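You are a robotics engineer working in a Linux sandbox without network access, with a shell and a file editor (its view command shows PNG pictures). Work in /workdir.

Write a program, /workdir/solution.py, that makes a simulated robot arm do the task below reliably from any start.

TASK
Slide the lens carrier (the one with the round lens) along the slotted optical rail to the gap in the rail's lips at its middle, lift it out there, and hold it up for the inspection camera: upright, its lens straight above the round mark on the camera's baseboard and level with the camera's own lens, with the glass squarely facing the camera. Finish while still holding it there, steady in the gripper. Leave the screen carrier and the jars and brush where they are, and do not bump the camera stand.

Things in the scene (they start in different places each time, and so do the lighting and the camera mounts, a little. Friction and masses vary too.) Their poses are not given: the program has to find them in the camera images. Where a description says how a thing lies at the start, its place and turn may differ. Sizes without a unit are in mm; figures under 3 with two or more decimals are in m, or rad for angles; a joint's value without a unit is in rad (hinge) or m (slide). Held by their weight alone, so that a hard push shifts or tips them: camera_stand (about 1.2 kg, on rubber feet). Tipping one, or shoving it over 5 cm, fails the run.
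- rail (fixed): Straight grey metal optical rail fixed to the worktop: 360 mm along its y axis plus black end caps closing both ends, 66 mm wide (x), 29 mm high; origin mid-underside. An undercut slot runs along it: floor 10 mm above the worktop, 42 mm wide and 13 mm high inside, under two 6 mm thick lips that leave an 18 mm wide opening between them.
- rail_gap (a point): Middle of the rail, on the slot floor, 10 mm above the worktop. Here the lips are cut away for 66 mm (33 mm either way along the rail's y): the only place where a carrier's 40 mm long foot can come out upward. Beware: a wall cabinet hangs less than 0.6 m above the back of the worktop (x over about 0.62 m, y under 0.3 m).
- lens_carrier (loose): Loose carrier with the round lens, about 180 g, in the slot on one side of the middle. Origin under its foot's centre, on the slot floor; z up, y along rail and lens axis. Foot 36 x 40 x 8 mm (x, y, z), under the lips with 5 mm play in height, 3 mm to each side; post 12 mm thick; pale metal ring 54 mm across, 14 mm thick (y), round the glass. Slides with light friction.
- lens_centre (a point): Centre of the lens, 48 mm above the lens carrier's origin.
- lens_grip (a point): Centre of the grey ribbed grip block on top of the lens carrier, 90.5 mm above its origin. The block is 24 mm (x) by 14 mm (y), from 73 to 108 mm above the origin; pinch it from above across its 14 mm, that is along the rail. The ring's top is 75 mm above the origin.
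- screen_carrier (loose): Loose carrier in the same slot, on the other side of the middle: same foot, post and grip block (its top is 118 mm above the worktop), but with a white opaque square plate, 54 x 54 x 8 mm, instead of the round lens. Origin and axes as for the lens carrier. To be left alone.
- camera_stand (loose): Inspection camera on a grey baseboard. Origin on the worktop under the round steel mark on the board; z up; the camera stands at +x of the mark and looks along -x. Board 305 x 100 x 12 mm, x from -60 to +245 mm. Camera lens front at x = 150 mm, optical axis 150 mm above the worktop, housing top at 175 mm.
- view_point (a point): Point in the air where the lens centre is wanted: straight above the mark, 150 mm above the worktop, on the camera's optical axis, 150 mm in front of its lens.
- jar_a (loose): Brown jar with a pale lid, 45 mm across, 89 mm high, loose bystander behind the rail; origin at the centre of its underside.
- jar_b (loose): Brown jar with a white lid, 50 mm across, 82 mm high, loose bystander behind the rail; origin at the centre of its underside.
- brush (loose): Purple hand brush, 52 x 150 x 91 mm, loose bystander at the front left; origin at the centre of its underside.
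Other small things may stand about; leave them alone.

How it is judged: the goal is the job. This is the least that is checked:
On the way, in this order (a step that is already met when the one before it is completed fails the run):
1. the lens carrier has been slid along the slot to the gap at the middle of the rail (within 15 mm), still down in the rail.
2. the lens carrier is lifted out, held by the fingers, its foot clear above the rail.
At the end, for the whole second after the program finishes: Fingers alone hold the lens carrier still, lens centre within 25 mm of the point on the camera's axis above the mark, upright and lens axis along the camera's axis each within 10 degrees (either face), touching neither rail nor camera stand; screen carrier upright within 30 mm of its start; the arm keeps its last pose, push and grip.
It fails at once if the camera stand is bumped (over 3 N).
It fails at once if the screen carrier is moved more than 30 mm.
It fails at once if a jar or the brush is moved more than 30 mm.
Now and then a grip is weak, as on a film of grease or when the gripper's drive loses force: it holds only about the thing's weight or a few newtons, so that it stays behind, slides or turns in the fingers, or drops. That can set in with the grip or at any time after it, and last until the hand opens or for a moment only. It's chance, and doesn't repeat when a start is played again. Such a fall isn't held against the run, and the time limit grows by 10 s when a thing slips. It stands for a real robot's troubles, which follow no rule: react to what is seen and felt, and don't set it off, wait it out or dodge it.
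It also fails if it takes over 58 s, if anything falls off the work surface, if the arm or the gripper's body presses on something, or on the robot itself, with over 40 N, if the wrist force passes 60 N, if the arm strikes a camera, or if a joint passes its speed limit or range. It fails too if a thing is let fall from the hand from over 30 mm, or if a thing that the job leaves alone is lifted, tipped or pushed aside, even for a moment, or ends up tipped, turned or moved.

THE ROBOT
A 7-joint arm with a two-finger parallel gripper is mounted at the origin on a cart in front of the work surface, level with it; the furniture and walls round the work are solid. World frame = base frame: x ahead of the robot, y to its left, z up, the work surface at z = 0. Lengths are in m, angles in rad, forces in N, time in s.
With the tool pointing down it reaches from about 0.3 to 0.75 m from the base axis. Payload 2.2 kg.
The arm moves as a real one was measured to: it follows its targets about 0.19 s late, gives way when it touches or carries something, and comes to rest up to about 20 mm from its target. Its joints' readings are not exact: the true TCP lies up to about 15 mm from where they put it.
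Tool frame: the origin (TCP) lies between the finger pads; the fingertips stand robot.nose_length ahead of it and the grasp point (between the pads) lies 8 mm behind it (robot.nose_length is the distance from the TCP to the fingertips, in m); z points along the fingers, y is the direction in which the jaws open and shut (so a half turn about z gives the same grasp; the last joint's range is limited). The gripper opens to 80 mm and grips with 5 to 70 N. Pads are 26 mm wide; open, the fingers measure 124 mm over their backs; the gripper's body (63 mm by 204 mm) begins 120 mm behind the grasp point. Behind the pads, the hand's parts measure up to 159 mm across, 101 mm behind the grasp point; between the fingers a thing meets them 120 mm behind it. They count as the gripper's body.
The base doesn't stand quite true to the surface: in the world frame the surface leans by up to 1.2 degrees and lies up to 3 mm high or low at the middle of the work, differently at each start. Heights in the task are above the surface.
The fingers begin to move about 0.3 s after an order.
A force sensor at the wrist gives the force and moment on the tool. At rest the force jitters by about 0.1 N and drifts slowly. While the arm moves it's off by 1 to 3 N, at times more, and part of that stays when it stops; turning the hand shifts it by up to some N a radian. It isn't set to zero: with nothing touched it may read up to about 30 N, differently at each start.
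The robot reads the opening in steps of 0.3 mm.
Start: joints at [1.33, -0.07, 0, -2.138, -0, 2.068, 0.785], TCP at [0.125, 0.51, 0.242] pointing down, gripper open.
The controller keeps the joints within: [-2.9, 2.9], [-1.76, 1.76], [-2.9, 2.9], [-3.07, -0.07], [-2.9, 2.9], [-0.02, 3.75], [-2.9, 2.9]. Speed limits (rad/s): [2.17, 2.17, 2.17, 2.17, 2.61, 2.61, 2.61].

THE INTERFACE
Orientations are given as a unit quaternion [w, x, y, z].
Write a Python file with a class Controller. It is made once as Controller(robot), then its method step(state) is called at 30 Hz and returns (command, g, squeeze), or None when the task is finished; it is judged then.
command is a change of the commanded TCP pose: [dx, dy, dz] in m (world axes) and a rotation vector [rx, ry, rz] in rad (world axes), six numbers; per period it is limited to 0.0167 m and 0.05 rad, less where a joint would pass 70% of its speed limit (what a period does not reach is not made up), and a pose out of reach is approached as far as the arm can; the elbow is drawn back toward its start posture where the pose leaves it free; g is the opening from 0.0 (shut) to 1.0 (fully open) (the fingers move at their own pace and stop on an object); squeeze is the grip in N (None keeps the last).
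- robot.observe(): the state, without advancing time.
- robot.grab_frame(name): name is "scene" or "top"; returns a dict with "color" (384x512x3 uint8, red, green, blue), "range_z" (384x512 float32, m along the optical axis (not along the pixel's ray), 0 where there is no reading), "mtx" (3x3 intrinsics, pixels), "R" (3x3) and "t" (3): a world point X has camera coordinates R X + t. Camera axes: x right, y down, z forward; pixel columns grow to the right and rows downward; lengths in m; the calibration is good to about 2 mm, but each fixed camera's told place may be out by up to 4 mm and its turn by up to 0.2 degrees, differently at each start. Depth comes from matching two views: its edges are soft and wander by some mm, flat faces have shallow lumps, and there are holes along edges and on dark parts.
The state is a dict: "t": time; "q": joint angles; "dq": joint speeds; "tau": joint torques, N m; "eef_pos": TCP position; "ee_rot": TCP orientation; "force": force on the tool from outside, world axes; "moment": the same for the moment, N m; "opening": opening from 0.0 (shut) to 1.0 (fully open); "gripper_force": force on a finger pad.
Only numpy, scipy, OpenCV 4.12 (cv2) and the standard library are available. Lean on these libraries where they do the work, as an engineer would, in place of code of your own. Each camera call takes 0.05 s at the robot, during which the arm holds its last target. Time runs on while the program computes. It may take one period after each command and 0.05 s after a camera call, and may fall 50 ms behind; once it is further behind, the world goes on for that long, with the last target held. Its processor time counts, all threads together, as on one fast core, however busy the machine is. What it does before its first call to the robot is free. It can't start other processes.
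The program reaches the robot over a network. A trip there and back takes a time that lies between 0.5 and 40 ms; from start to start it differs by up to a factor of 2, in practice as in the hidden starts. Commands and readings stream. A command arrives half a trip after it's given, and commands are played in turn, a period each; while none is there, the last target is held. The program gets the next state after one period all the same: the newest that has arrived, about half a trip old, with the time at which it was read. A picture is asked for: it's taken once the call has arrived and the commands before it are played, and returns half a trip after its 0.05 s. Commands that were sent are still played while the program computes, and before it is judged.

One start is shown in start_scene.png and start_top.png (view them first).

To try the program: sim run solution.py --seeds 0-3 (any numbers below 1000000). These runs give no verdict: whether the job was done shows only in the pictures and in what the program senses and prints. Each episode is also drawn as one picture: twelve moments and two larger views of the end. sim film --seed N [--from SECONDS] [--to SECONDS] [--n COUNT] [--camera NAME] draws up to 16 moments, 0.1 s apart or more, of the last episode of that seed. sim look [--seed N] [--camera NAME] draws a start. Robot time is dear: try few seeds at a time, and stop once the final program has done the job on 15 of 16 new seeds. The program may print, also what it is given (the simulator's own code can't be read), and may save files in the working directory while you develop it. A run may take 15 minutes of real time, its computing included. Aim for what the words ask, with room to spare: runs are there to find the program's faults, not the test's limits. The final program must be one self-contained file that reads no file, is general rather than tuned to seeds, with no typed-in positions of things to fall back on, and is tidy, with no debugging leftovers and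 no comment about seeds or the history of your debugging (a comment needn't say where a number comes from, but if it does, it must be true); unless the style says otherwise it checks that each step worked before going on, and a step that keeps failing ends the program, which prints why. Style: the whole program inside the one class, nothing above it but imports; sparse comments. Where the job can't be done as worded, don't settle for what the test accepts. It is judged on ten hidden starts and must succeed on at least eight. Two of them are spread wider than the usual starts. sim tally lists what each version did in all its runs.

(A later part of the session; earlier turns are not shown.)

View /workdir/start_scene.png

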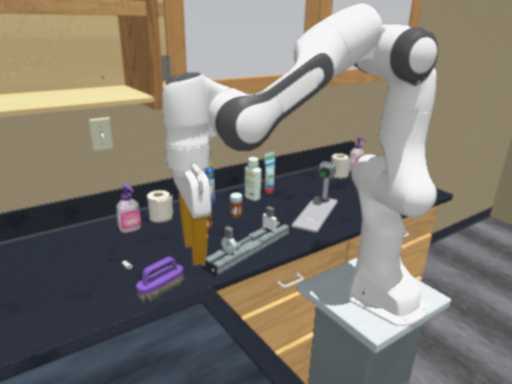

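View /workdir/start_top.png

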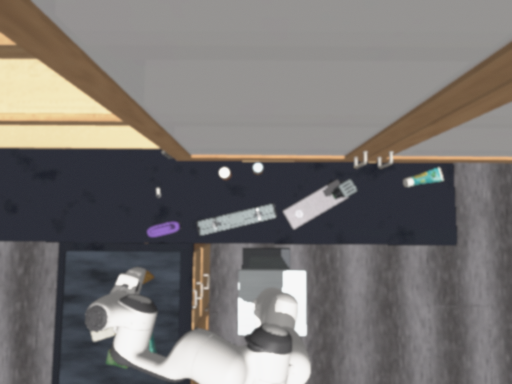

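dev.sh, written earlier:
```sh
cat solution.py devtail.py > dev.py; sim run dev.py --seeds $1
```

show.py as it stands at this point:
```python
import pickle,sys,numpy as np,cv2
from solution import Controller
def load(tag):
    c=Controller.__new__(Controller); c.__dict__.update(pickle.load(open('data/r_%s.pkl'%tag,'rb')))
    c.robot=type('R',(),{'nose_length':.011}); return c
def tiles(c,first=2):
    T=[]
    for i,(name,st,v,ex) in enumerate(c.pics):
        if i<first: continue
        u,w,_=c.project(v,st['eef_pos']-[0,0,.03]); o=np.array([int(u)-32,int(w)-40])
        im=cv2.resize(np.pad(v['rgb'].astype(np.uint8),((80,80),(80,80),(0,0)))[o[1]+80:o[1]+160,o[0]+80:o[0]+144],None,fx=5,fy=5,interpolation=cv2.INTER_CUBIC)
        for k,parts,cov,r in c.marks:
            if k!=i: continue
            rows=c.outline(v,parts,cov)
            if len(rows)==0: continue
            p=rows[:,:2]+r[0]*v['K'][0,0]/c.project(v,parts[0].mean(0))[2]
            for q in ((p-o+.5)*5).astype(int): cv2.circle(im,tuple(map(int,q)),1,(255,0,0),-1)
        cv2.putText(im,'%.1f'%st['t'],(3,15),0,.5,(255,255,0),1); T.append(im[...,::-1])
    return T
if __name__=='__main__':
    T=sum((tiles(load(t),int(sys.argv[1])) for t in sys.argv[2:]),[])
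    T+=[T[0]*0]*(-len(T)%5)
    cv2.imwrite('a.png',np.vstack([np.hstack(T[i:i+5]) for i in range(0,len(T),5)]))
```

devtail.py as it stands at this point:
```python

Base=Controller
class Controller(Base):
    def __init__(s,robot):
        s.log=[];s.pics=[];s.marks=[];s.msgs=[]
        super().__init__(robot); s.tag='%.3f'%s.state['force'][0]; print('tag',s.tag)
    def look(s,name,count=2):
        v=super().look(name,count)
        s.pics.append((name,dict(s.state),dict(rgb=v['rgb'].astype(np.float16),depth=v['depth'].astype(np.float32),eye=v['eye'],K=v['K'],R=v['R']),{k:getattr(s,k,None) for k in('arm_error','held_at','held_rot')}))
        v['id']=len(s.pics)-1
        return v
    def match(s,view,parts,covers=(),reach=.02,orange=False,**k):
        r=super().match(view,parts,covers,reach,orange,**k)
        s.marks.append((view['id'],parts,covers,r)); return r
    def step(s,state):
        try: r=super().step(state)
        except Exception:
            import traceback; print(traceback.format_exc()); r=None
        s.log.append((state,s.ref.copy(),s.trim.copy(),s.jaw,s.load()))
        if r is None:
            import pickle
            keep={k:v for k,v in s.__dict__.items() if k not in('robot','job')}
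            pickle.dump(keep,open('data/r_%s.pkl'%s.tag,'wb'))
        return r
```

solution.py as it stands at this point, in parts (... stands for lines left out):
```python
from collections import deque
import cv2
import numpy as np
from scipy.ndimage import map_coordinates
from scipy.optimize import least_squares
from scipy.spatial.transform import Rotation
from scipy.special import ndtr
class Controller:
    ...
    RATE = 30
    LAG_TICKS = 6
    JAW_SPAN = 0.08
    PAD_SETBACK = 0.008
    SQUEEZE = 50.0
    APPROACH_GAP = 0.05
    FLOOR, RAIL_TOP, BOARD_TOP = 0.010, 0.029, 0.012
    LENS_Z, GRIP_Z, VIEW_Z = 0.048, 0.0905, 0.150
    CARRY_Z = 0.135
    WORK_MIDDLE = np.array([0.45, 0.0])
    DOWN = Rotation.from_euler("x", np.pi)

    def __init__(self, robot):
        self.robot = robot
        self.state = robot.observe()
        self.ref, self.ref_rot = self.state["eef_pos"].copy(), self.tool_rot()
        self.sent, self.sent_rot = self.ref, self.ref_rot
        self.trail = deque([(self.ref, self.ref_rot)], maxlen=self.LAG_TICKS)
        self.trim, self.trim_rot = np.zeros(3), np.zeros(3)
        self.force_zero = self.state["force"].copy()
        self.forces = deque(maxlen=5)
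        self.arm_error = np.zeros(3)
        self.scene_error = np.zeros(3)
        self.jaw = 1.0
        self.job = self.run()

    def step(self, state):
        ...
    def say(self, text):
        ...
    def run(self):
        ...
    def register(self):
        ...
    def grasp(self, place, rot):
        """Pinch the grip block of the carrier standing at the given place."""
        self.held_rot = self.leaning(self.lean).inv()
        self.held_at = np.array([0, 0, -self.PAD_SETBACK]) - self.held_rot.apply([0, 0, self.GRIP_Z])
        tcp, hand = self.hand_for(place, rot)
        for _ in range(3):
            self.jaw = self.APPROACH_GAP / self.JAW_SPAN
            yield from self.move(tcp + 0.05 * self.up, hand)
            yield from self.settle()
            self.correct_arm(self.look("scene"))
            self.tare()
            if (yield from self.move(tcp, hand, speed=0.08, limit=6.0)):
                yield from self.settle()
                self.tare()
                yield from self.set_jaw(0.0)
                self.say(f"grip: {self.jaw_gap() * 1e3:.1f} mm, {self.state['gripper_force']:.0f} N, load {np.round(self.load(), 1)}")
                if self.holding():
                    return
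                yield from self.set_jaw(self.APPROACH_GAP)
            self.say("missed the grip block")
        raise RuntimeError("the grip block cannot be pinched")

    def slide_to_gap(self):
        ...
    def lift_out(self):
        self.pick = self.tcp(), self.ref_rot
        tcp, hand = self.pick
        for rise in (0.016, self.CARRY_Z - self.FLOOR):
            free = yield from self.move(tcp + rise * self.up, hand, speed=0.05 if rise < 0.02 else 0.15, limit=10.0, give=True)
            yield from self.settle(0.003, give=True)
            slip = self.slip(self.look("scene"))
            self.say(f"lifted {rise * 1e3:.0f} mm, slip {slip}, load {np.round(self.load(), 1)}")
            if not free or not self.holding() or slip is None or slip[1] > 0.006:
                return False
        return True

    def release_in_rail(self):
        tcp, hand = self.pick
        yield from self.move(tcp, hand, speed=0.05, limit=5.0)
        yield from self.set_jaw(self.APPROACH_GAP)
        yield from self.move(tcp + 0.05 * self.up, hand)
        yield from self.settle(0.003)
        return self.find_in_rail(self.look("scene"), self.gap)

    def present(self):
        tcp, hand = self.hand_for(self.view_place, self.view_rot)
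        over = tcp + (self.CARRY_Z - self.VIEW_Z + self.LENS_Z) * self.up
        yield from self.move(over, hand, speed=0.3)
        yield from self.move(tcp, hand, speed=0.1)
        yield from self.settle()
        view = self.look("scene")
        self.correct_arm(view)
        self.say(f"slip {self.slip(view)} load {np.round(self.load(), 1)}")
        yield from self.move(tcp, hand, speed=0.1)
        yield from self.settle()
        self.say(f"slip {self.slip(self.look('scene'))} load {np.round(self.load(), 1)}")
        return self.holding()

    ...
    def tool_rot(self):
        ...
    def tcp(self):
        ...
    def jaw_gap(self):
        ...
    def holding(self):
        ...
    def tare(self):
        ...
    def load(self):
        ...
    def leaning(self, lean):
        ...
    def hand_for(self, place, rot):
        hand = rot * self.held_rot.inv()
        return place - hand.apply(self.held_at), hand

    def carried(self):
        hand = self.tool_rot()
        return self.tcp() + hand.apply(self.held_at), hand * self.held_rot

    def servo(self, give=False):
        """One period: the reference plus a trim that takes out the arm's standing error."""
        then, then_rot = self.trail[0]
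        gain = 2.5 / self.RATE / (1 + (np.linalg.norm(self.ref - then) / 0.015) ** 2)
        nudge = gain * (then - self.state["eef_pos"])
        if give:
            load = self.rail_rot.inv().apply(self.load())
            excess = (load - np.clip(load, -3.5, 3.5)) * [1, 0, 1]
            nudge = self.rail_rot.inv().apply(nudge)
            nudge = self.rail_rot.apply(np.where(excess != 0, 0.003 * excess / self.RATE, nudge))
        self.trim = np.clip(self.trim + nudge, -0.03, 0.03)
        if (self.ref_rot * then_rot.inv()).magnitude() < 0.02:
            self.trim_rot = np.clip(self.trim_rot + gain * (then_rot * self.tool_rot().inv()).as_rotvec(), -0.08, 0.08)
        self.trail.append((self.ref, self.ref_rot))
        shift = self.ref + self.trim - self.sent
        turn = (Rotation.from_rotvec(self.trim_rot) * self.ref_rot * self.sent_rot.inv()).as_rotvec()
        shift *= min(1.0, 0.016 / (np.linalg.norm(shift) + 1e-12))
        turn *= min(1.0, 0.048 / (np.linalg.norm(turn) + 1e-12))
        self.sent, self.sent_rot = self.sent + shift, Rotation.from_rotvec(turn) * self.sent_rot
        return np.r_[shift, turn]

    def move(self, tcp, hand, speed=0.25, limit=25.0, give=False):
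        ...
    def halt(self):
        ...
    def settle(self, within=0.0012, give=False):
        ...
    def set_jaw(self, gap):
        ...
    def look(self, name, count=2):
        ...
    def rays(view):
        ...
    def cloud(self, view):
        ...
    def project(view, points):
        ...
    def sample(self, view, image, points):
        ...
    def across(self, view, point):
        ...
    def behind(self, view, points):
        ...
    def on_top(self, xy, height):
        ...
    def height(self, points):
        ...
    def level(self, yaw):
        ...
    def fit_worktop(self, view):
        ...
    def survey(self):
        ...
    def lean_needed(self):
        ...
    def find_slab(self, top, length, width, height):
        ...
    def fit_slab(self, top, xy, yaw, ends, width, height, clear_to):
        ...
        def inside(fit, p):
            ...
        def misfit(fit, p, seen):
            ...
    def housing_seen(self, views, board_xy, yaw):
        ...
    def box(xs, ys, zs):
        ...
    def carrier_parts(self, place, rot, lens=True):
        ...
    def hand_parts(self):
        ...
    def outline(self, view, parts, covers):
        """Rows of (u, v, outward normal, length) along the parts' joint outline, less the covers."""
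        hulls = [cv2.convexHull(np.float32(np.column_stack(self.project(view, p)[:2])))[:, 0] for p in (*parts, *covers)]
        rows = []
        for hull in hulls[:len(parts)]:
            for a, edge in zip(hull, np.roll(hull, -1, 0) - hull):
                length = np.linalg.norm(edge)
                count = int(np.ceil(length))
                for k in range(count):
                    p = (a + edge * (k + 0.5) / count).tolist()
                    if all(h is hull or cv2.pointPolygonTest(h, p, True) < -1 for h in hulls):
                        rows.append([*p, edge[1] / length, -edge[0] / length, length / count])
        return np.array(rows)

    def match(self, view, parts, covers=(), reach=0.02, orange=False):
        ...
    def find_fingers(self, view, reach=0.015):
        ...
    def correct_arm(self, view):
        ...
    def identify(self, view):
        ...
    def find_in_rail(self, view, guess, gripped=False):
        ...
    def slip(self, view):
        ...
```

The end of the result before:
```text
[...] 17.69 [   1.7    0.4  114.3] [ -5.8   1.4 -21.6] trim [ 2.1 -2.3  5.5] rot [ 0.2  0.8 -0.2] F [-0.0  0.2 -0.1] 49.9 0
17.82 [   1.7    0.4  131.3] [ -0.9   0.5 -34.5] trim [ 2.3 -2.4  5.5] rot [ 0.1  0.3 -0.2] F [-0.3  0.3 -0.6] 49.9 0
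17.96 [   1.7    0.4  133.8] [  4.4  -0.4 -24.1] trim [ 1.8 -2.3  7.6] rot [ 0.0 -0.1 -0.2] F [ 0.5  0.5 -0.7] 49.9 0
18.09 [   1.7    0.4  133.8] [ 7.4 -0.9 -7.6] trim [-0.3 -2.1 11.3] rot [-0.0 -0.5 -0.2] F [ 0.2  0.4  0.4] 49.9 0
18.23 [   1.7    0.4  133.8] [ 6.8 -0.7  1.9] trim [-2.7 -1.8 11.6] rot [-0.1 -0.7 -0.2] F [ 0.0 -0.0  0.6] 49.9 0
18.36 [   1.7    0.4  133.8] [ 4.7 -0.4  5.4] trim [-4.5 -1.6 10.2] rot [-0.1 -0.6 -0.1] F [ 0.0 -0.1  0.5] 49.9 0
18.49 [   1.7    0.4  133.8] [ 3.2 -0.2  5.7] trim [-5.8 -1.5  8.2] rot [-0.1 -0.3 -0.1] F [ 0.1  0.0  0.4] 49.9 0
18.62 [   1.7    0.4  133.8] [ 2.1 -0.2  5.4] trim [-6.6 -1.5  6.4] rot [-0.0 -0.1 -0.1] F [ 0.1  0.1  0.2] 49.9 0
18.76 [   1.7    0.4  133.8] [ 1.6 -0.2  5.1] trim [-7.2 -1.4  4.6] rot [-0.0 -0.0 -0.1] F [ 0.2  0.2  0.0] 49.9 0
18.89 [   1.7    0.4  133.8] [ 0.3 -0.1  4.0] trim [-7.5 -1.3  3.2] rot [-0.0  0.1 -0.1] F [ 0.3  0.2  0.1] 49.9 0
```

```bash
cd /workdir; cat > ident.py <<'E'
import pickle,numpy as np
from scipy.spatial.transform import Rotation as Ro
np.set_printoptions(precision=2,suppress=True,linewidth=170)
def kin(q):
    T=np.eye(4);o=[];z=[]
    for (a,dd,al),t in zip([(0,.333,0),(0,0,-1),(0,.316,1),(.0825,0,1),(-.0825,.384,-1),(0,0,1),(.088,0,1)],q):
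        al*=np.pi/2;c,s,ca,sa=np.cos(t),np.sin(t),np.cos(al),np.sin(al)
        T=T@np.array([[c,-s,0,a],[s*ca,c*ca,-sa,-sa*dd],[s*sa,c*sa,ca,ca*dd],[0,0,0,1]]);o.append(T[:3,3]);z.append(T[:3,2])
    p=T[:3,3]+.3013*T[:3,2];z=np.array(z)
    return p,Ro.from_matrix(T[:3,:3])*Ro.from_euler('z',-np.pi/4),np.r_[np.cross(z,p-np.array(o)).T,z.T]
q0=np.array([1.33,-.07,0,-2.138,0,2.068,.785])
for f in ('8.727','2.600','-0.650'):
    log,_=pickle.load(open('data/p_%s.pkl'%f,'rb'))
    p0,r0,_=kin(q0); s0=log[0][0]
    q=q0.copy();Q=[]
    for st,p,r,g in log:
        p=p+p0-s0['eef_pos']; r=Ro.from_quat(r)*Ro.from_quat(np.roll(s0['ee_rot'],-1)).inv()*r0
        for _ in range(3):
            a,b,J=kin(q);Ji=np.linalg.pinv(J);q=q+Ji@np.r_[p-a,(r*b.inv()).as_rotvec()]+.1*(np.eye(7)-Ji@J)@(q0-q)
        Q.append(q)
    Q=np.array(Q);M=np.array([l[0]['q'] for l in log]);V=np.array([l[0]['dq'] for l in log]);t=np.array([l[0]['t'] for l in log])
    ok=np.r_[np.zeros(8,bool),t[8:]-t[:-8]<.3]
    for lag in (2,3,4):
      out=[]
      for j in range(7):
        e=np.roll(Q[:,j],lag)-M[:,j];m=ok&(abs(V[:,j])>.015)
        A=np.c_[np.sign(V[m,j]),V[m,j],np.ones(m.sum())];c=np.linalg.lstsq(A,e[m],rcond=None)[0];out.append(np.r_[c*1e3,(e[m]-A@c).std()*1e3])
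      print(f,lag);print(np.array(out).T)
    if f=='8.727':
        for k in range(150,300,4): print('%.2f'%t[k],(Q[k]-Q[150])*1e3,(Q[k]-M[k])*1e3)
E
python3 ident.py
```

```text
8.727 2
[[-170.02    0.78 -238.53   20.27   -7.72   12.6     5.34]
 [1609.54  241.21  985.65  196.59   36.29  166.46   85.27]
 [ 534.04  -64.05 -423.59   -0.28 -175.53  -16.84  121.08]
 [ 279.15   65.25  276.36   15.47  127.34   30.21   95.36]]
8.727 3
[[-169.22    0.15 -238.82   19.62  -10.51   13.22    6.21]
 [1584.36  217.74  958.24  169.91   44.07  136.22   60.51]
 [ 533.14  -63.26 -421.02   -0.12 -173.83  -17.2   122.04]
 [ 278.08   64.39  275.99   10.75  127.08   27.98   94.54]]
8.727 4
[[-168.34   -0.43 -239.07   19.23  -13.34   14.39    6.94]
 [1557.98  191.41  930.17  139.54   52.24  102.19   35.07]
 [ 532.14  -62.52 -418.48   -0.06 -172.08  -17.9   122.8 ]
 [ 277.11   63.64  275.58    8.41  126.78   27.36   93.96]]
6.32 [0. 0. 0. 0. 0. 0. 0.] [ 320.63  -32.21 -311.95   20.71 -119.48  -10.22   78.41]
6.45 [ 0.13 -0.26  0.02  0.02  0.29  0.16 -0.19] [ 330.09  -32.81 -320.99   20.72 -122.72  -10.05   81.02]
6.58 [ 0.21 -0.45  0.05  0.04  0.5   0.29 -0.33] [ 338.97  -33.32 -329.52   20.75 -126.07  -10.02   83.73]
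6.72 [ 0.2  -0.46  0.06  0.04  0.52  0.29 -0.34] [ 347.24  -33.61 -337.69   20.74 -129.55  -10.21   86.4 ]
6.85 [ 0.2  -0.46  0.07  0.04  0.52  0.29 -0.35] [ 355.16  -33.92 -345.47   20.76 -132.65  -10.3    88.82]
6.98 [ 0.2  -0.46  0.07  0.04  0.52  0.29 -0.35] [ 362.78  -34.33 -352.86   20.75 -135.5   -10.38   91.04]
7.12 [ 0.2  -0.46  0.07  0.04  0.52  0.29 -0.35] [ 370.03  -34.77 -359.9    20.75 -138.15  -10.46   93.17]
7.75 [ 7.76  4.58  9.92 -5.16  5.11  8.65 15.52] [ 389.47  -30.49 -361.51   15.55 -137.46   -2.23  112.26]
7.88 [ 29.6   20.99  36.2  -16.62  18.74  31.54  58.18] [ 412.58  -15.19 -340.87    4.11 -127.85   19.26  154.92]
8.02 [ 62.01  49.47  70.41 -25.68  39.56  62.65 114.81] [ 445.02    5.99 -331.18   -4.97 -121.37   42.6   210.68]
8.15 [ 97.16  84.56 102.27 -26.99  62.31  93.02 169.46] [ 476.32   23.43 -346.07   -5.13 -116.05   54.6   234.92]
8.28 [124.86 114.07 123.44 -22.98  79.67 114.39 208.26] [ 481.91   26.74 -374.52    1.79 -111.99   48.69  213.87]
8.42 [136.41 125.54 129.66 -20.45  85.8  121.95 222.43] [ 465.51    8.81 -409.85    4.61 -113.81   29.47  166.2 ]
8.55 [137.35 125.45 128.73 -20.44  85.5  121.92 222.66] [ 446.93  -13.18 -434.24    4.62 -116.64   11.11  126.43]
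8.68 [137.6  125.43 128.48 -20.44  85.41 121.92 222.73] [ 441.85  -21.46 -438.29    4.61 -116.73    5.2   116.24]
8.82 [137.67 125.42 128.41 -20.44  85.39 121.92 222.74] [ 441.9   -21.76 -438.29    4.61 -116.77    4.5   115.76]
8.95 [137.68 125.42 128.39 -20.44  85.39 121.92 222.75] [ 441.92  -21.79 -438.31    4.62 -116.75    4.25  115.5 ]
9.08 [137.69 125.42 128.38 -20.44  85.38 121.92 222.75] [ 441.93  -21.77 -438.32    4.62 -116.77    4.19  115.29]
9.22 [137.85 126.04 128.35 -19.77  87.43 123.45 224.98] [ 442.09  -21.16 -438.34    5.31 -114.72    5.73  117.34]
9.35 [138.36 128.09 128.3  -17.58  94.19 128.56 232.34] [ 442.58  -19.11 -438.32    7.49 -108.     10.17  123.42]
9.48 [138.7  129.58 128.32 -16.01  99.13 132.34 237.75] [ 442.93  -17.62 -437.98    9.06 -106.01   10.35  123.76]
9.62 [138.69 129.65 128.35 -15.94  99.37 132.53 238.  ] [ 442.92  -17.54 -437.66    9.12 -110.32    5.99  118.01]
9.75 [138.68 129.65 128.36 -15.94  99.38 132.53 238.  ] [ 442.9   -17.56 -437.14    9.13 -111.82    4.1   114.97]
9.88 [138.67 129.66 128.36 -15.94  99.38 132.53 238.  ] [ 442.9   -17.53 -436.46    9.13 -111.88    3.76  114.05]
10.02 [138.67 129.66 128.37 -15.94  99.38 132.53 238.  ] [ 442.4   -17.53 -435.44    9.13 -111.89    3.72  113.85]
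10.15 [139.51 130.73 128.36 -14.69 100.89 132.11 237.47] [ 441.94  -16.48 -434.1    10.37 -110.39    3.29  113.11]
10.28 [141.28 132.89 128.25 -12.19 103.87 131.25 236.43] [ 442.12  -14.32 -432.88   12.87 -107.38    2.43  111.82]
10.42 [142.28 133.95 128.08 -10.94 105.32 130.83 235.94] [ 440.96  -13.24 -432.02   14.13 -106.5     1.99  111.  ]
10.55 [142.37 133.94 127.99 -10.94 105.29 130.82 235.96] [ 438.72  -13.25 -431.25   14.13 -107.37    2.    110.62]
10.68 [142.39 133.94 127.96 -10.94 105.29 130.82 235.97] [ 436.96  -13.26 -430.14   14.11 -107.46    2.    110.21]
10.82 [142.4  133.94 127.96 -10.94 105.28 130.82 235.97] [ 435.72  -13.25 -428.84   14.13 -107.47    2.    110.18]
11.45 [142.4  133.94 127.95 -10.94 105.28 130.82 235.97] [ 432.88  -13.25 -425.84   14.12 -107.47    2.    110.08]
11.58 [142.4  133.94 127.95 -10.94 105.28 130.82 235.97] [ 432.84  -13.26 -425.78   14.13 -107.47    2.    110.07]
11.72 [142.4  133.94 127.95 -10.94 105.28 130.82 235.97] [ 432.22  -13.27 -425.15   14.12 -107.47    2.    110.01]
11.85 [142.4  133.94 127.95 -10.94 105.28 130.82 235.97] [ 431.26  -13.27 -424.22   14.11 -107.48    2.    109.91]
11.98 [142.4  133.94 127.95 -10.94 105.28 130.82 235.97] [ 430.3   -13.25 -423.24   14.13 -107.46    2.    109.82]
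12.12 [142.4  133.94 127.95 -10.94 105.28 130.82 235.97] [ 429.36  -13.24 -422.32   14.12 -107.47    2.01  109.73]
12.25 [142.4  133.94 127.95 -10.94 105.28 130.82 235.97] [ 428.46  -13.26 -421.41   14.12 -107.47    2.    109.65]
2.600 2
[[ -47.3     8.3   -92.31   21.36    8.5    24.1    -8.2 ]
 [ 833.77  253.39  484.12  193.46  401.8   149.1   145.93]
 [ 344.47  -34.45 -289.95   -0.69 -110.89  -21.27   68.18]
 [ 181.53   31.75  177.34   19.14   95.53   21.53   63.25]]
2.600 3
[[ -49.53    7.72  -93.05   20.35    7.84   24.58   -8.33]
 [ 806.57  232.91  458.75  169.93  355.14  121.97  116.94]
 [ 341.79  -34.25 -288.34   -0.88 -110.77  -21.49   68.09]
 [ 180.88   29.81  177.03   13.52   95.45   16.41   62.72]]
2.600 4
[[ -52.17    7.14  -93.84   19.7     7.58   25.47   -8.55]
 [ 778.32  209.48  433.17  142.49  296.61   91.38   87.27]
 [ 338.65  -34.07 -286.72   -1.03 -110.66  -21.95   67.9 ]
 [ 180.3    28.33  176.69    9.28   95.55   13.34   62.27]]
-0.650 2
[[-177.19   43.68 -208.67   21.42   -4.21   14.59  -29.53]
 [1393.74  147.39 1057.2   180.58 1062.02  146.47  116.32]
 [ 412.26  -34.69 -356.95   -1.58  -86.53  -14.5    54.11]
 [ 219.07   45.03  214.82   13.54  101.79   22.63   90.13]]
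-0.650 3
[[-176.38   42.73 -209.32   20.85   -1.99   15.98  -29.44]
 [1366.14  124.57 1030.45  154.41  955.33  116.97   89.24]
 [ 411.72  -34.35 -354.89   -1.62  -85.78  -15.23   54.07]
 [ 218.69   43.97  214.78    9.27  100.11   19.19   88.76]]
-0.650 4
[[-175.63   41.86 -209.98   20.57    1.06   17.7   -29.38]
 [1337.37   98.05 1003.69  124.41  833.27   84.18   61.71]
 [ 410.94  -33.99 -352.83   -1.66  -85.12  -16.17   54.02]
 [ 218.37   43.21  214.71    7.05   98.31   17.82   87.62]]
```

```bash
cd /workdir; python3 - <<'E'
s=open('ident.py').read().split("for f in ('8.727'")[0]
s+='''
for f in ('8.727','2.600','-0.650'):
    log,_=pickle.load(open('data/p_%s.pkl'%f,'rb'))
    p0,r0,_=kin(q0); s0=log[0][0];t=np.array([l[0]['t'] for l in log])
    C=[(p+p0-s0['eef_pos'],Ro.from_quat(r)*Ro.from_quat(np.roll(s0['ee_rot'],-1)).inv()*r0) for st,p,r,g in log]
    M=np.array([l[0]['q'] for l in log]);V=np.array([l[0]['dq'] for l in log]);K=[kin(q) for q in M]
    sg=np.zeros_like(M);b=0.006
    W=np.array([1,1,1,.3,.3,.3])
    for lag in (3,4,5):
        A=[];E=[]
        for k in range(8,len(M)):
            if t[k]-t[k-8]>.3 or (abs(V[k,[1,3,5]])>.015).sum()<3: continue
            p,r,J=K[k];e=np.r_[C[k-lag][0]-p,(C[k-lag][1]*r.inv()).as_rotvec()]
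            A.append(W[:,None]*np.c_[J*np.tanh(V[k]/.01),J*V[k],J]);E.append(W*e)
        A=np.vstack(A);E=np.concatenate(E);c=np.linalg.solve(A.T@A+.02*np.eye(21),A.T@E)
        print(f,lag,(E-A@c).std()*1e3,E.std()*1e3);print(c.reshape(3,7)*1e3)
    print(M[150],M[-1])
'''
open('ident2.py','w').write(s)
E
python3 ident2.py
```

```text
8.727 3 2.8438904723027454 12.549144684731399
[[  8.36  18.05   2.78  13.76  12.69  20.41  22.2 ]
 [108.16 131.11  97.07 132.92  99.92 114.06 103.41]
 [ -2.82 -20.06   6.18 -11.49  -3.48  -4.9    7.58]]
8.727 4 2.620976133076927 10.278597629551014
[[  7.62  16.45   1.9   12.78  10.69  20.67  20.27]
 [ 77.21 112.52  71.56 109.95  76.68  87.6   79.96]
 [ -1.49 -18.98   4.76 -10.04  -4.53  -5.96   8.4 ]]
8.727 5 2.5363969069448022 8.157758738148077
[[  6.87  14.92   0.98  11.8    9.04  20.87  18.63]
 [ 45.61  91.32  46.42  84.99  50.88  58.89  54.67]
 [ -0.11 -18.2    3.16  -8.94  -5.63  -6.84   9.17]]
[ 0.39 -0.32 -0.21 -2.51 -0.07  2.19  0.68] [-0.46 -0.15 -0.15 -2.39 -0.03  2.23 -0.76]
2.600 3 2.772042844717449 14.008454162206744
[[  9.72  27.11   1.11  23.62  16.95  22.83  26.68]
 [ 76.17 139.71 141.6  134.97 100.48 119.5  115.51]
 [ -7.28 -13.19   9.25  -6.18  -0.22  -8.37   4.15]]
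2.600 4 2.332027691291078 11.571531396995093
[[  9.19  25.17   0.9   22.51  15.8   23.1   25.11]
 [ 54.2  119.75 104.02 111.57  82.79  92.98  86.6 ]
 [-10.02 -13.62  12.59  -5.82   0.8   -9.2    3.12]]
2.600 5 2.110084509912904 9.250484154752337
[[  8.37  23.25   0.46  21.37  14.49  23.36  23.56]
 [ 31.34  97.32  68.72  86.    64.74  63.94  57.7 ]
 [-12.73 -14.2   15.68  -5.73   1.69  -9.87   2.15]]
[ 0.67 -0.16 -0.12 -2.34 -0.02  2.17  1.19] [-0.11 -0.21 -0.15 -2.44 -0.05  2.22  0.03]
-0.650 3 2.322763724917916 12.446267283934679
[[  5.07  25.16   2.66  22.63  12.82  23.11  22.58]
 [ 66.69 124.64 122.6  118.28  21.95 101.13 113.3 ]
 [-53.37 -14.2   54.01  -7.84   2.47  -8.56   0.81]]
-0.650 4 2.049175250317346 10.080582201745598
[[  5.24  23.42   2.37  21.61  11.07  23.32  21.91]
 [ 43.68 104.64  83.94  94.24  18.8   73.92  81.82]
 [-52.76 -14.67  54.22  -7.67   2.96  -9.18   0.34]]
-0.650 5 1.9290050190108448 7.910792519969468
[[  5.1   21.72   2.    20.58   9.48  23.51  21.31]
 [ 19.18  82.28  47.2   68.17  14.28  44.43  49.78]
 [-52.04 -15.27  54.04  -7.73   3.34  -9.65  -0.02]]
[ 0.5  -0.07 -0.18 -2.25  0.    2.18  0.99] [-0.31 -0.21 -0.15 -2.45 -0.03  2.24 -0.46]
```

```bash
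cd /workdir; cat > t1.py <<'E'
from show import *
np.set_printoptions(precision=1,suppress=True,linewidth=170)
for tag in ('8.727','2.600','-0.650'):
    c=load(tag)
    for i,(name,st,v,ex) in enumerate(c.pics):
        if i<3 or name=='top': continue
        c.state=st;c.__dict__.update(ex)
        if st['opening']>.3:
            if i>5: continue
            parts=c.carrier_parts(c.lens_start,c.rail_rot)
            print(tag,i,'free',[(c.match(v,p,cv)[0]*1e3) for p,cv in((parts[:2],()),(parts[:1],parts[1:2]),(parts[1:2],parts[:1]))],c.find_fingers(v)[0]*1e3)
        else:
            parts=c.carrier_parts(*c.carried())
            print(tag,i,'held',c.match(v,parts[:1],c.hand_parts())[0]*1e3,c.find_fingers(v)[0]*1e3, c.height(c.carried()[0])*1e3)
E
python3 t1.py
```

```text
Traceback (most recent call last):
  File "/workdir/t1.py", line 11, in <module>
    print(tag,i,'free',[(c.match(v,p,cv)[0]*1e3) for p,cv in((parts[:2],()),(parts[:1],parts[1:2]),(parts[1:2],parts[:1]))],c.find_fingers(v)[0]*1e3)
                         ~~~~~~~^^^^^^^^
  File "/workdir/solution.py", line 471, in match
    crop = cv2.warpAffine(image, np.c_[np.eye(2) / fine, corner], tuple(size),
cv2.error: OpenCV(4.12.0) /io/opencv/modules/imgproc/src/imgwarp.cpp:1807: error: (-215:Assertion failed) ifunc != 0 in function 'remap'
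```

```bash
cd /workdir; sed -i "s/    c.robot=type/    for p in c.pics: p[2]['rgb']=p[2]['rgb'].astype(np.float32)\n&/" show.py; python3 t1.py
```

```text
8.727 3 free [array([0. , 1.9]), array([0. , 2.8]), array([0. , 1.9])] [0. 0.]
8.727 5 free [array([0.9, 3.8]), array([0. , 2.8]), array([0.9, 5.6])] [0.9 1.8]
8.727 6 held [2.7 5.4] [1.7 0.9] 11.254566224504831
8.727 7 held [1.8 6.2] [1.7 0. ] 28.5403618203328
2.600 3 free [array([-0.8,  1.6]), array([-0.8,  0.8]), array([0. , 1.5])] [0. 0.]
2.600 5 free [array([0. , 3.1]), array([0. , 2.4]), array([0. , 3.9])] [1.5 0.7]
2.600 6 held [-1.7  3.3] [-1.6  0. ] 10.947946549442289
2.600 7 held [-1.7  5. ] [-1.6  0. ] 29.18715855014137
-0.650 3 free [array([0.9, 1.9]), array([ 0. , -0.9]), array([1.8, 7.4])] [0.8 0.8]
-0.650 5 free [array([0.9, 0.9]), array([ 0. , -0.9]), array([1.8, 6.5])] [-1.8  0.9]
-0.650 6 held [0.  1.8] [ 2.6 -0.9] 11.204816221558213
-0.650 7 held [0.9 4.5] [3.5 1.7] 29.363610202063
-0.650 8 held [-0.9  2.6] [1.7 0.8] 135.4202251587553
-0.650 9 held [-3.8  3.8] [0. 0.] 101.97830181322576
-0.650 10 held [-3.8  4.8] [0. 0.] 102.60383794232641
```

```bash
cd /workdir; python3 - <<'E'
s=open('solution.py').read()
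def rep(a,b):
    global s
    assert s.count(a)==1,a
    s=s.replace(a,b)
rep('''    DOWN = Rot''','''    STICTION = np.array([0.006, 0.009, 0.003, 0.011, 0.009, 0.016, 0.016])
    DOWN = Rot''')
rep('''        self.force_zero = self.state''','''        self.aim, self.aim_rot = self.ref, self.ref_rot
        self.heading = np.zeros(7)
        self.force_zero = self.state''')
rep('''        shift = self.ref + self.trim - self.sent
        turn = (Rotation.from_rotvec(self.trim_rot) * self.ref_rot * self.sent_rot.inv()).as_rotvec()
''','''        aim, aim_rot = self.ref + self.trim, Rotation.from_rotvec(self.trim_rot) * self.ref_rot
        jacobian = self.jacobian()
        joint_move = np.linalg.pinv(jacobian) @ np.r_[aim - self.aim, (aim_rot * self.aim_rot.inv()).as_rotvec()]
        self.heading = np.clip(self.heading + joint_move / (0.4 * self.STICTION), -1, 1)
        self.aim, self.aim_rot = aim, aim_rot
        lead = jacobian @ (self.STICTION * self.heading)
        shift = aim + lead[:3] - self.sent
        turn = (Rotation.from_rotvec(lead[3:]) * aim_rot * self.sent_rot.inv()).as_rotvec()
''')
rep('gain = 2.5 /','gain = 1.6 /')
rep('''    def servo(self''','''    def jacobian(self):
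        links = ((0, 0.333, 0), (0, 0, -1), (0, 0.316, 1), (0.0825, 0, 1), (-0.0825, 0.384, -1), (0, 0, 1), (0.088, 0, 1))
        origin, frame, origins, axes = np.zeros(3), np.eye(3), [], []
        for (a, d, twist), q in zip(links, self.state["q"]):
            ca, c, s = 1 - abs(twist), np.cos(q), np.sin(q)
            origin = origin + frame @ [a, -twist * d, ca * d]
            frame = frame @ [[c, -s, 0], [s * ca, c * ca, -twist], [s * twist, c * twist, ca]]
            origins.append(origin)
            axes.append(frame[:, 2])
        return np.c_[np.cross(axes, self.state["eef_pos"] - origins), axes].T

    def servo(self''')
rep('''cv2.pointPolygonTest(h, p, True) < -1 for h in hulls):''','''cv2.pointPolygonTest(h, p, True) < (0.3 if i < len(parts) else -1) for i, h in enumerate(hulls)):''')
rep('''            self.correct_arm(self.look("scene"))
            self.tare()
''','''            view = self.look("scene")
            shift, score = self.match(view, self.carrier_parts(place, rot)[:2], self.hand_parts(), reach=0.008)
            if score > 0.25:
                error = np.linalg.pinv(self.across(view, place)) @ shift
                self.scene_error, view["eye"] = self.scene_error - error, view["eye"] - error
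            self.correct_arm(view)
            self.tare()
''')
rep('''        for rise in (0.016, self.CARRY_Z - self.FLOOR):''','''        before = self.slip(self.look("scene"))
        for rise in (0.009, self.CARRY_Z - self.FLOOR):''')
rep('''            self.say(f"lifted {rise * 1e3:.0f} mm, slip {slip}, load {np.round(self.load(), 1)}")
            if not free or not self.holding() or slip is None or slip[1] > 0.006:
''','''            self.say(f"lifted {rise * 1e3:.0f} mm, slip {slip} from {before}, load {np.round(self.load(), 1)}")
            if not free or not self.holding() or slip is None or slip[1] > before[1] + 0.005:
''')
rep('''        yield from self.move(tcp, hand, speed=0.05, limit=5.0)
''','''        yield from self.move(tcp, hand, speed=0.05, limit=5.0)
        yield from self.settle(give=True)
''')
rep('over, hand, speed=0.3','over, hand, speed=0.25')
open('solution.py','w').write(s)
E
sed -i 's/s.jaw,s.load()))/s.jaw,s.load(),s.sent,s.sent_rot))/' devtail.py; sed -i 's/jaw,ld in/jaw,ld,*_ in/' lg.py; sh dev.sh 3-10
```

```text
seed 3: stopped at 58.00 s: out of time (58.0 s, 0.78 s of it while the program computed)
  peaks (forces smoothed over 0.04 s; joint_speed as a share of its limit): {'wrist_N': 3.44, 'joint_speed': 0.48}
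  printed:
    tag 7.978
      0.0 s  gap at [0.461 0.268 0.011], mark at [ 0.385 -0.273 -0.002], yaw -40, cab 0.574, lean 0 deg
      4.6 s  lens 1 round [-0.07  0.09] tint [-0.017  0.059] shifts [4.6 3.5 4.  3.5 2.5 3.6]
      4.6 s  arm readings are off by [-6.7 -4.2 -3.6] mm [(array([0.00685107, 0.00456738]), np.float64(0.5729730114538646)), (array([0.00494311, 0.00692036]), np.float64(0.5289680056382472))]
      7.5 s  fingers [-3.  -0.7] 0.58
     10.9 s  grip: 11.6 mm, 50 N, load [ 0.1  0.  -0.3]
     14.6 s  carrier is -4.7 mm from the gap's middle, load [ 0.1  0.1 -2.1]
     14.6 s     ring [-4.3 -7.7] 0.43 fingers [0. 0.] 0.38
     16.7 s     ring [-5.1 -8.5] 0.44 fingers [-0.8 -1.6] 0.38
     16.7 s  lifted 9 mm, slip [-0.00416047  0.00401621] from [-0.00412052  0.00306187], load [ 1.1  0.4 -1.9]
     19.6 s     ring [-23.   16.4] 0.30 fingers [-0.8  0.8] 0.55
     19.6 s  lifted 125 mm, slip [-0.02236257  0.02890037] from [-0.00412052  0.00306187], load [ 0.2 -0.1 -1.9]
     30.0 s  fingers [-0.8  1.6] 0.50
     33.5 s  grip: 11.6 mm, 50 N, load [0.1 0.2 0. ]
     35.1 s  carrier is -6.7 mm from the gap's middle, load [ 0.2  0.2 -1.9]
     37.0 s  carrier is -0.1 mm from the gap's middle, load [-0.   0.2 -1.8]
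     37.0 s     ring [-5.1 -6.8] 0.44 fingers [0.8 0.8] 0.38
     38.9 s     ring [-4.3 -6.8] 0.45 fingers [ 0.8 -0.8] 0.39
     38.9 s  lifted 9 mm, slip [-0.0049747   0.00499731] from [-0.00581242  0.00304615], load [ 0.   0.1 -1.9]
     41.7 s     ring [-24.7  19.8] 0.31 fingers [ 0.  -0.8] 0.55
     41.7 s  lifted 125 mm, slip [-0.02492054  0.0343052 ] from [-0.00581242  0.00304615], load [ 0.1  0.3 -1.9]
     50.9 s  fingers [ 0.  -0.8] 0.54
     54.5 s  grip: 11.6 mm, 50 N, load [-0.2 -0.   0.9]
     54.5 s  carrier is -9.1 mm from the gap's middle, load [-0.2 -0.   0.9]
     56.2 s  carrier is 0.5 mm from the gap's middle, load [-0.3 -0.1 -1.8]
     56.2 s     ring [-6.  -6.8] 0.43 fingers [0. 0.] 0.39
     57.2 s     ring [-6.  -6.8] 0.44 fingers [ 0.8 -0.8] 0.39
     57.2 s  lifted 9 mm, slip [-0.00667351  0.00495061] from [-0.00586577  0.00398589], load [-1.1 -0.3 -1.7]
seed 4: ran (26.27 s, 0.81 s of it while the program computed)
  peaks (forces smoothed over 0.04 s; joint_speed as a share of its limit): {'wrist_N': 3.52, 'joint_speed': 0.43}
  printed:
    tag -19.746
      0.0 s  gap at [0.468 0.172 0.009], mark at [ 0.433 -0.254  0.001], yaw -35, cab 0.592, lean 0 deg
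      4.5 s  lens 0 round [ 0.06 -0.08] tint [ 0.056 -0.03 ] shifts [ 4.6  0.3  6.4  5.7 -2.5 10. ]
      4.5 s  arm readings are off by [-11.    4.  -10.1] mm [(array([0.00241258, 0.01367128]), np.float64(0.5352710160028623)), (array([-0.00290914,  0.01163654]), np.float64(0.5413404378605509))]
      7.2 s  fingers [-2.6 -2.6] 0.50
     10.9 s  grip: 11.9 mm, 50 N, load [-0.5  0.   1.7]
     14.2 s  carrier is 2.2 mm from the gap's middle, load [ 0.   0.3 -2.5]
     14.2 s     ring [ 0.9 -8. ] 0.45 fingers [2.6 0. ] 0.46
     15.2 s     ring [ 1.8 -8.9] 0.46 fingers [4.3 0. ] 0.47
     15.2 s  lifted 9 mm, slip [-0.00243476  0.00183473] from [-0.00162497  0.00282084], load [-0.8  0.  -2.5]
     18.1 s     ring [  0.  -10.3] 0.43 fingers [1.6 0. ] 0.46
     18.1 s  lifted 125 mm, slip [-0.00158003  0.00061808] from [-0.00162497  0.00282084], load [-0.1  0.2 -2.5]
     22.9 s  fingers [-4.7 -0.9] 0.46
     22.9 s     ring [-1.  -6.9] 0.41 fingers [0. 0.] 0.46
     22.9 s  slip [-0.00162994  0.00466536] load [-0.5 -1.6 -2.5]
     24.8 s     ring [-3.9 -6.9] 0.42 fingers [-1.9  0. ] 0.47
     24.8 s  slip [-0.00267333  0.00477777] load [-0.5 -1.6 -2.5]
     24.8 s  holding the lens before the camera
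seed 5: ran (27.32 s, 0.89 s of it while the program computed)
  peaks (forces smoothed over 0.04 s; joint_speed as a share of its limit): {'wrist_N': 3.34, 'joint_speed': 0.37}
  printed:
    tag 3.993
      0.0 s  gap at [0.392 0.152 0.013], mark at [ 0.381 -0.337 -0.005], yaw -38, cab 0.586, lean 0 deg
      4.9 s  lens 1 round [-0.09  0.09] tint [-0.039  0.044] shifts [ 3.8 -0.7  6.3  3.2  2.6  2.2]
      4.9 s  arm readings are off by [-5.5  0.7 -4.9] mm [(array([0.00237271, 0.00632722]), np.float64(0.5581282883141994)), (array([0.        , 0.00593827]), np.float64(0.5367686373127172))]
      7.7 s  fingers [ 0.8 -1.5] 0.53
     11.3 s  grip: 11.9 mm, 50 N, load [ 0.1  0.  -0.5]
     14.9 s  carrier is -4.0 mm from the gap's middle, load [-0.3 -0.1 -2.2]
     14.9 s     ring [-3.4 -9.4] 0.41 fingers [ 0.  -1.6] 0.56
     16.3 s     ring [-0.9 -8.5] 0.43 fingers [ 0.8 -1.6] 0.52
     16.3 s  lifted 9 mm, slip [-0.00164686  0.00416791] from [-0.00339403  0.00314033], load [-0.1  0.  -2.3]
     19.1 s     ring [-3.3 -8.3] 0.41 fingers [-1.6 -1.6] 0.56
     19.1 s  lifted 125 mm, slip [-0.00169573  0.00464855] from [-0.00339403  0.00314033], load [-0.2  0.  -2.2]
     24.4 s  fingers [ -6.6 -14.2] 0.12
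     24.4 s     ring [14.8 -8.9] 0.16 fingers [ -6.6 -14.2] 0.12
     24.4 s  slip None load [-1.4  0.3 -2.1]
     25.8 s     ring [  3.9 -13.8] 0.23 fingers [ -6.6 -14.2] 0.10
     25.8 s  slip None load [-1.3  0.4 -2.1]
     25.8 s  holding the lens before the camera
seed 6: ran (28.08 s, 0.78 s of it while the program computed)
  peaks (forces smoothed over 0.04 s; joint_speed as a share of its limit): {'wrist_N': 2.78, 'joint_speed': 0.32}
  printed:
    tag -8.980
      0.0 s  gap at [0.414 0.161 0.011], mark at [ 0.504 -0.366 -0.001], yaw -37, cab 0.598, lean 6 deg
      4.7 s  lens 1 round [-0.11  0.05] tint [-0.023  0.078] shifts [6.4 1.  8.  6.6 1.2 7.4]
      4.7 s  arm readings are off by [-5.4 -0.4 -8.5] mm [(array([0.0047506, 0.0095012]), np.float64(0.513083514994092)), (array([0.        , 0.00497805]), np.float64(0.5100504322953159))]
      7.6 s  fingers [1.5 1.5] 0.46
     11.1 s  grip: 11.9 mm, 50 N, load [ 0.  -0.1 -0.5]
     14.9 s  carrier is -2.2 mm from the gap's middle, load [ 0.  -0.3 -1.5]
     14.9 s     ring [-0.9 -6.1] 0.34 fingers [0. 0.] 0.55
     16.3 s     ring [-2.6 -7.8] 0.45 fingers [ 0.  -1.7] 0.55
     16.3 s  lifted 9 mm, slip [-0.00245608  0.00491024] from [-0.00073595  0.00499487], load [-0.  -0.4 -1.8]
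     19.2 s     ring [-4.2 -8.4] 0.44 fingers [-3.2 -4. ] 0.53
     19.2 s  lifted 125 mm, slip [-0.00089222  0.00713399] from [-0.00073595  0.00499487], load [-0.1 -0.1 -1.8]
     24.7 s  fingers [-9.2 -3.1] 0.52
     24.7 s     ring [-8.4 -4.2] 0.32 fingers [0. 0.] 0.52
     24.7 s  slip [-0.00853508  0.00803103] load [-0.5  0.8 -1.8]
     26.6 s     ring [-17.9  -4.2] 0.27 fingers [-3. -2.] 0.53
     26.6 s  slip [-0.01463512  0.01064908] load [-0.9  0.4 -1.7]
     26.6 s  holding the lens before the camera
seed 7: ran (26.27 s, 0.84 s of it while the program computed)
  peaks (forces smoothed over 0.04 s; joint_speed as a share of its limit): {'wrist_N': 2.85, 'joint_speed': 0.42}
  printed:
    tag 4.727
      0.0 s  gap at [0.469 0.107 0.012], mark at [ 0.549 -0.258 -0.003], yaw -43, cab 0.580, lean 22 deg
      4.3 s  lens 1 round [-0.06  0.06] tint [-0.021  0.053] shifts [-1.6 -3.6  1.7 -1.1 -0.2 -1.5]
      4.3 s  arm readings are off by [-5.6 -0.6 -6.4] mm [(array([0.00246745, 0.00740234]), np.float64(0.507304525731921)), (array([0.00192647, 0.00674266]), np.float64(0.5503997961628724))]
      7.0 s  fingers [ 0.8 -1.6] 0.39
     10.6 s  grip: 11.9 mm, 50 N, load [ 0.  -0.3  0.7]
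     14.1 s  carrier is 2.7 mm from the gap's middle, load [ 0.1 -0.4 -2. ]
     14.1 s     ring [ -0.9 -11.8] 0.27 fingers [ 2.6 -2.6] 0.44
     15.5 s     ring [ -2.7 -11.8] 0.31 fingers [ 1.7 -1.7] 0.44
     15.5 s  lifted 9 mm, slip [-0.00436332  0.00065925] from [-0.00343085  0.00160538], load [-0.  -0.3 -1.9]
     18.4 s     ring [ -3.5 -10.5] 0.33 fingers [-0.8 -1.7] 0.49
     18.4 s  lifted 125 mm, slip [-0.00258763  0.00233926] from [-0.00343085  0.00160538], load [ 0.  -0.3 -1.7]
     22.9 s  fingers [-6.  0.] 0.46
     22.9 s     ring [ -4.2 -11.5] 0.44 fingers [0. 0.] 0.47
     22.9 s  slip [-4.70239606e-03 -8.71457015e-06] load [ 0.7  0.3 -1.8]
     24.7 s     ring [ -6.2 -11.4] 0.45 fingers [-2.  0.] 0.45
     24.7 s  slip [-4.78858437e-03  1.80988423e-05] load [ 0.1 -0.3 -1.7]
     24.7 s  holding the lens before the camera
seed 8: ran (26.5 s, 0.82 s of it while the program computed)
  peaks (forces smoothed over 0.04 s; joint_speed as a share of its limit): {'wrist_N': 2.59, 'joint_speed': 0.43}
  printed:
    tag -0.293
      0.0 s  gap at [0.496 0.163 0.009], mark at [ 0.442 -0.227  0.001], yaw -41, cab 0.591, lean 4 deg
      4.2 s  lens 0 round [ 0.08 -0.09] tint [ 0.041 -0.062] shifts [ 5.2  1.4  6.8  6.9 -0.1 10.4]
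      4.2 s  arm readings are off by [-7.7  0.1 -9.9] mm [(array([0.00331774, 0.0116121 ]), np.float64(0.5147942633447259)), (array([0.00098448, 0.00886028]), np.float64(0.5492229036988143))]
      7.0 s  fingers [-2.8 -4.6] 0.40
     10.5 s  grip: 11.9 mm, 50 N, load [ 0.1 -0.5  1.5]
     14.4 s  carrier is -0.2 mm from the gap's middle, load [ 0.3 -0.1 -1.7]
     14.4 s     ring [-0.9 -7.3] 0.51 fingers [1.8 0. ] 0.54
     16.5 s     ring [ 0.  -7.3] 0.51 fingers [ 2.6 -0.9] 0.53
     16.5 s  lifted 9 mm, slip [-0.00264447  0.00475772] from [-0.00268564  0.0037124 ], load [ 0.4 -0.6  0.7]
     18.6 s     ring [ 0.  -7.1] 0.57 fingers [1.7 0.8] 0.48
     18.6 s  lifted 125 mm, slip [-0.00171585  0.00334059] from [-0.00268564  0.0037124 ], load [ 0.4 -0.2 -1.6]
     23.2 s  fingers [-1.9 -1. ] 0.51
     23.2 s     ring [-2.  -6.9] 0.52 fingers [0. 0.] 0.51
     23.2 s  slip [-0.00259532  0.00474444] load [ 0.5 -1.7 -1.6]
     25.0 s     ring [-4.  -6.9] 0.53 fingers [-1.9 -1. ] 0.51
     25.0 s  slip [-0.00257536  0.00578442] load [ 0.9 -1.8 -1.6]
     25.0 s  holding the lens before the camera
seed 9: ran (21.43 s, 0.82 s of it while the program computed)
  peaks (forces smoothed over 0.04 s; joint_speed as a share of its limit): {'wrist_N': 3.74, 'joint_speed': 0.31}
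  printed:
    tag -8.868
      0.0 s  gap at [0.499 0.149 0.008], mark at [ 0.534 -0.376  0.001], yaw -35, cab 0.601, lean 16 deg
      4.3 s  lens 0 round [ 0.05 -0.09] tint [ 0.065 -0.003] shifts [-3.8 -6.8  1.8 -0.8 -4.5  2.7]
      4.3 s  arm readings are off by [-0.4  2.5 -8.3] mm [(array([-0.00330621,  0.00826553]), np.float64(0.5301009963211797)), (array([-0.00099264,  0.00198527]), np.float64(0.5598687640130106))]
      7.1 s  fingers [-4.6 -1.8] 0.58
     10.7 s  grip: 11.6 mm, 50 N, load [ 0.1 -0.   3.1]
     14.5 s  carrier is -9.2 mm from the gap's middle, load [ 0.3  0.1 -2.2]
     16.3 s  carrier is 6.3 mm from the gap's middle, load [ 0.7  0.6 -1.8]
     18.1 s  carrier is -7.9 mm from the gap's middle, load [ 0.   0.1 -1.8]
     20.0 s  carrier is 6.5 mm from the gap's middle, load [ 0.1  0.2 -2. ]
     20.0 s  giving up: the carrier does not reach the gap
seed 10: ran (78.86 s, 1.27 s of it while the program computed)
  peaks (forces smoothed over 0.04 s; joint_speed as a share of its limit): {'wrist_N': 6.43, 'joint_speed': 0.39}
  printed:
    tag 5.599
      0.0 s  gap at [0.472 0.148 0.011], mark at [ 0.432 -0.241 -0.002], yaw -40, cab 0.597, lean 0 deg
      4.9 s  lens 0 round [ 0.13 -0.11] tint [ 0.034 -0.031] shifts [ 1.2 -2.9  5.1  1.7 -3.9  5.9]
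      4.9 s  arm readings are off by [-7.   3.3 -8.5] mm [(array([0.       , 0.0106334]), np.float64(0.5621053171948144)), (array([-0.00199219,  0.00796877]), np.float64(0.51628698398436))]
      7.7 s  fingers [-1.8 -3.6] 0.56
     11.4 s  grip: 11.9 mm, 50 N, load [-0.3 -0.3  1. ]
     15.1 s  carrier is 0.2 mm from the gap's middle, load [-0.1  0.1 -2.2]
     15.1 s     ring [-0.9 -7.2] 0.52 fingers [0.  1.7] 0.54
     16.5 s     ring [ 0.  -7.2] 0.53 fingers [0.9 0.9] 0.53
     16.5 s  lifted 9 mm, slip [-0.00106646  0.00293729] from [-0.0011157   0.00192855], load [ 1.3  0.  -2.2]
     19.1 s     ring [-10.5  15.7] 0.29 fingers [-0.8  0.8] 0.50
     19.1 s  lifted 125 mm, slip [-0.00926245  0.02845481] from [-0.0011157   0.00192855], load [-0.1 -0.1 -1.9]
     28.5 s  fingers [ 0.  -1.7] 0.57
     32.1 s  grip: 11.9 mm, 50 N, load [ 0.2 -0.1 -0.5]
     32.1 s  carrier is 1.3 mm from the gap's middle, load [ 0.2 -0.1 -0.5]
     32.1 s     ring [ 0.9 -9. ] 0.52 fingers [1.7 0. ] 0.53
     33.5 s     ring [ 0.9 -9. ] 0.53 fingers [1.7 0. ] 0.53
     33.5 s  lifted 9 mm, slip [-0.00104886  0.00188966] from [-0.00105149  0.00183545], load [-0.1 -0.1 -2. ]
     36.0 s     ring [-12.2  -6.1] 0.29 fingers [-0.8 -1.7] 0.49
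     36.0 s  lifted 125 mm, slip [-0.01146958  0.00747872] from [-0.00105149  0.00183545], load [ 0.  -0.2 -2. ]
     46.4 s  fingers [ 0.  -0.9] 0.57
     50.0 s  grip: 11.6 mm, 50 N, load [0.  0.1 0.2]
     50.0 s  carrier is 1.2 mm from the gap's middle, load [0.  0.1 0.2]
     50.0 s     ring [ -0.9 -11.7] 0.51 fingers [0.9 0.9] 0.54
     51.2 s     ring [ -0.9 -12.6] 0.51 fingers [1.7 0. ] 0.53
     51.2 s  lifted 9 mm, slip [-0.00295158 -0.00214878] from [-0.00207956 -0.00218343], load [ 0.1 -0.1 -2.3]
     53.7 s     ring [-6.1 -6.1] 0.31 fingers [-0.8  0. ] 0.50
     53.7 s  lifted 125 mm, slip [-0.0054064   0.00548408] from [-0.00207956 -0.00218343], load [-0.2 -0.  -1.9]
     63.5 s  fingers [0.  0.8] 0.57
     67.1 s  grip: 11.3 mm, 50 N, load [ 0.4  0.3 -0.1]
     67.1 s  carrier is -1.5 mm from the gap's middle, load [ 0.4  0.3 -0.1]
     67.1 s     ring [ -1.8 -12.6] 0.50 fingers [1.7 0.9] 0.54
     68.2 s     ring [ -1.8 -12.6] 0.52 fingers [1.7 0. ] 0.53
     68.2 s  lifted 9 mm, slip [-0.00383909 -0.00210508] from [-0.00386644 -0.00315157], load [-0.2  0.2 -2. ]
     70.6 s     ring [ -7.  -10.4] 0.28 fingers [-0.8 -0.8] 0.50
     70.6 s  lifted 125 mm, slip [-0.00636227  0.00167145] from [-0.00386644 -0.00315157], load [-0.1  0.1 -1.9]
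     75.2 s  fingers [-3.8  0. ] 0.53
     75.2 s     ring [-4.9 -8.9] 0.44 fingers [0. 0.] 0.54
     75.2 s  slip [-0.00581296  0.00308814] load [-0.8 -0.3 -1.7]
     77.1 s     ring [-7.9 -8.9] 0.43 fingers [-2.8  0. ] 0.53
     77.1 s  slip [-0.00591297  0.00313268] load [-0.8 -0.6 -2. ]
     77.1 s  holding the lens before the camera
seed 3 drawn, picture: /workdir/pics/film_22_3.png
seed 4 drawn, picture: /workdir/pics/film_22_4.png
seed 5 drawn, picture: /workdir/pics/film_22_5.png
seed 6 drawn, picture: /workdir/pics/film_22_6.png
seed 7 drawn, picture: /workdir/pics/film_22_7.png
seed 8 drawn, picture: /workdir/pics/film_22_8.png
seed 9 drawn, picture: /workdir/pics/film_22_9.png
seed 10 drawn, picture: /workdir/pics/film_22_10.png
8 run
```

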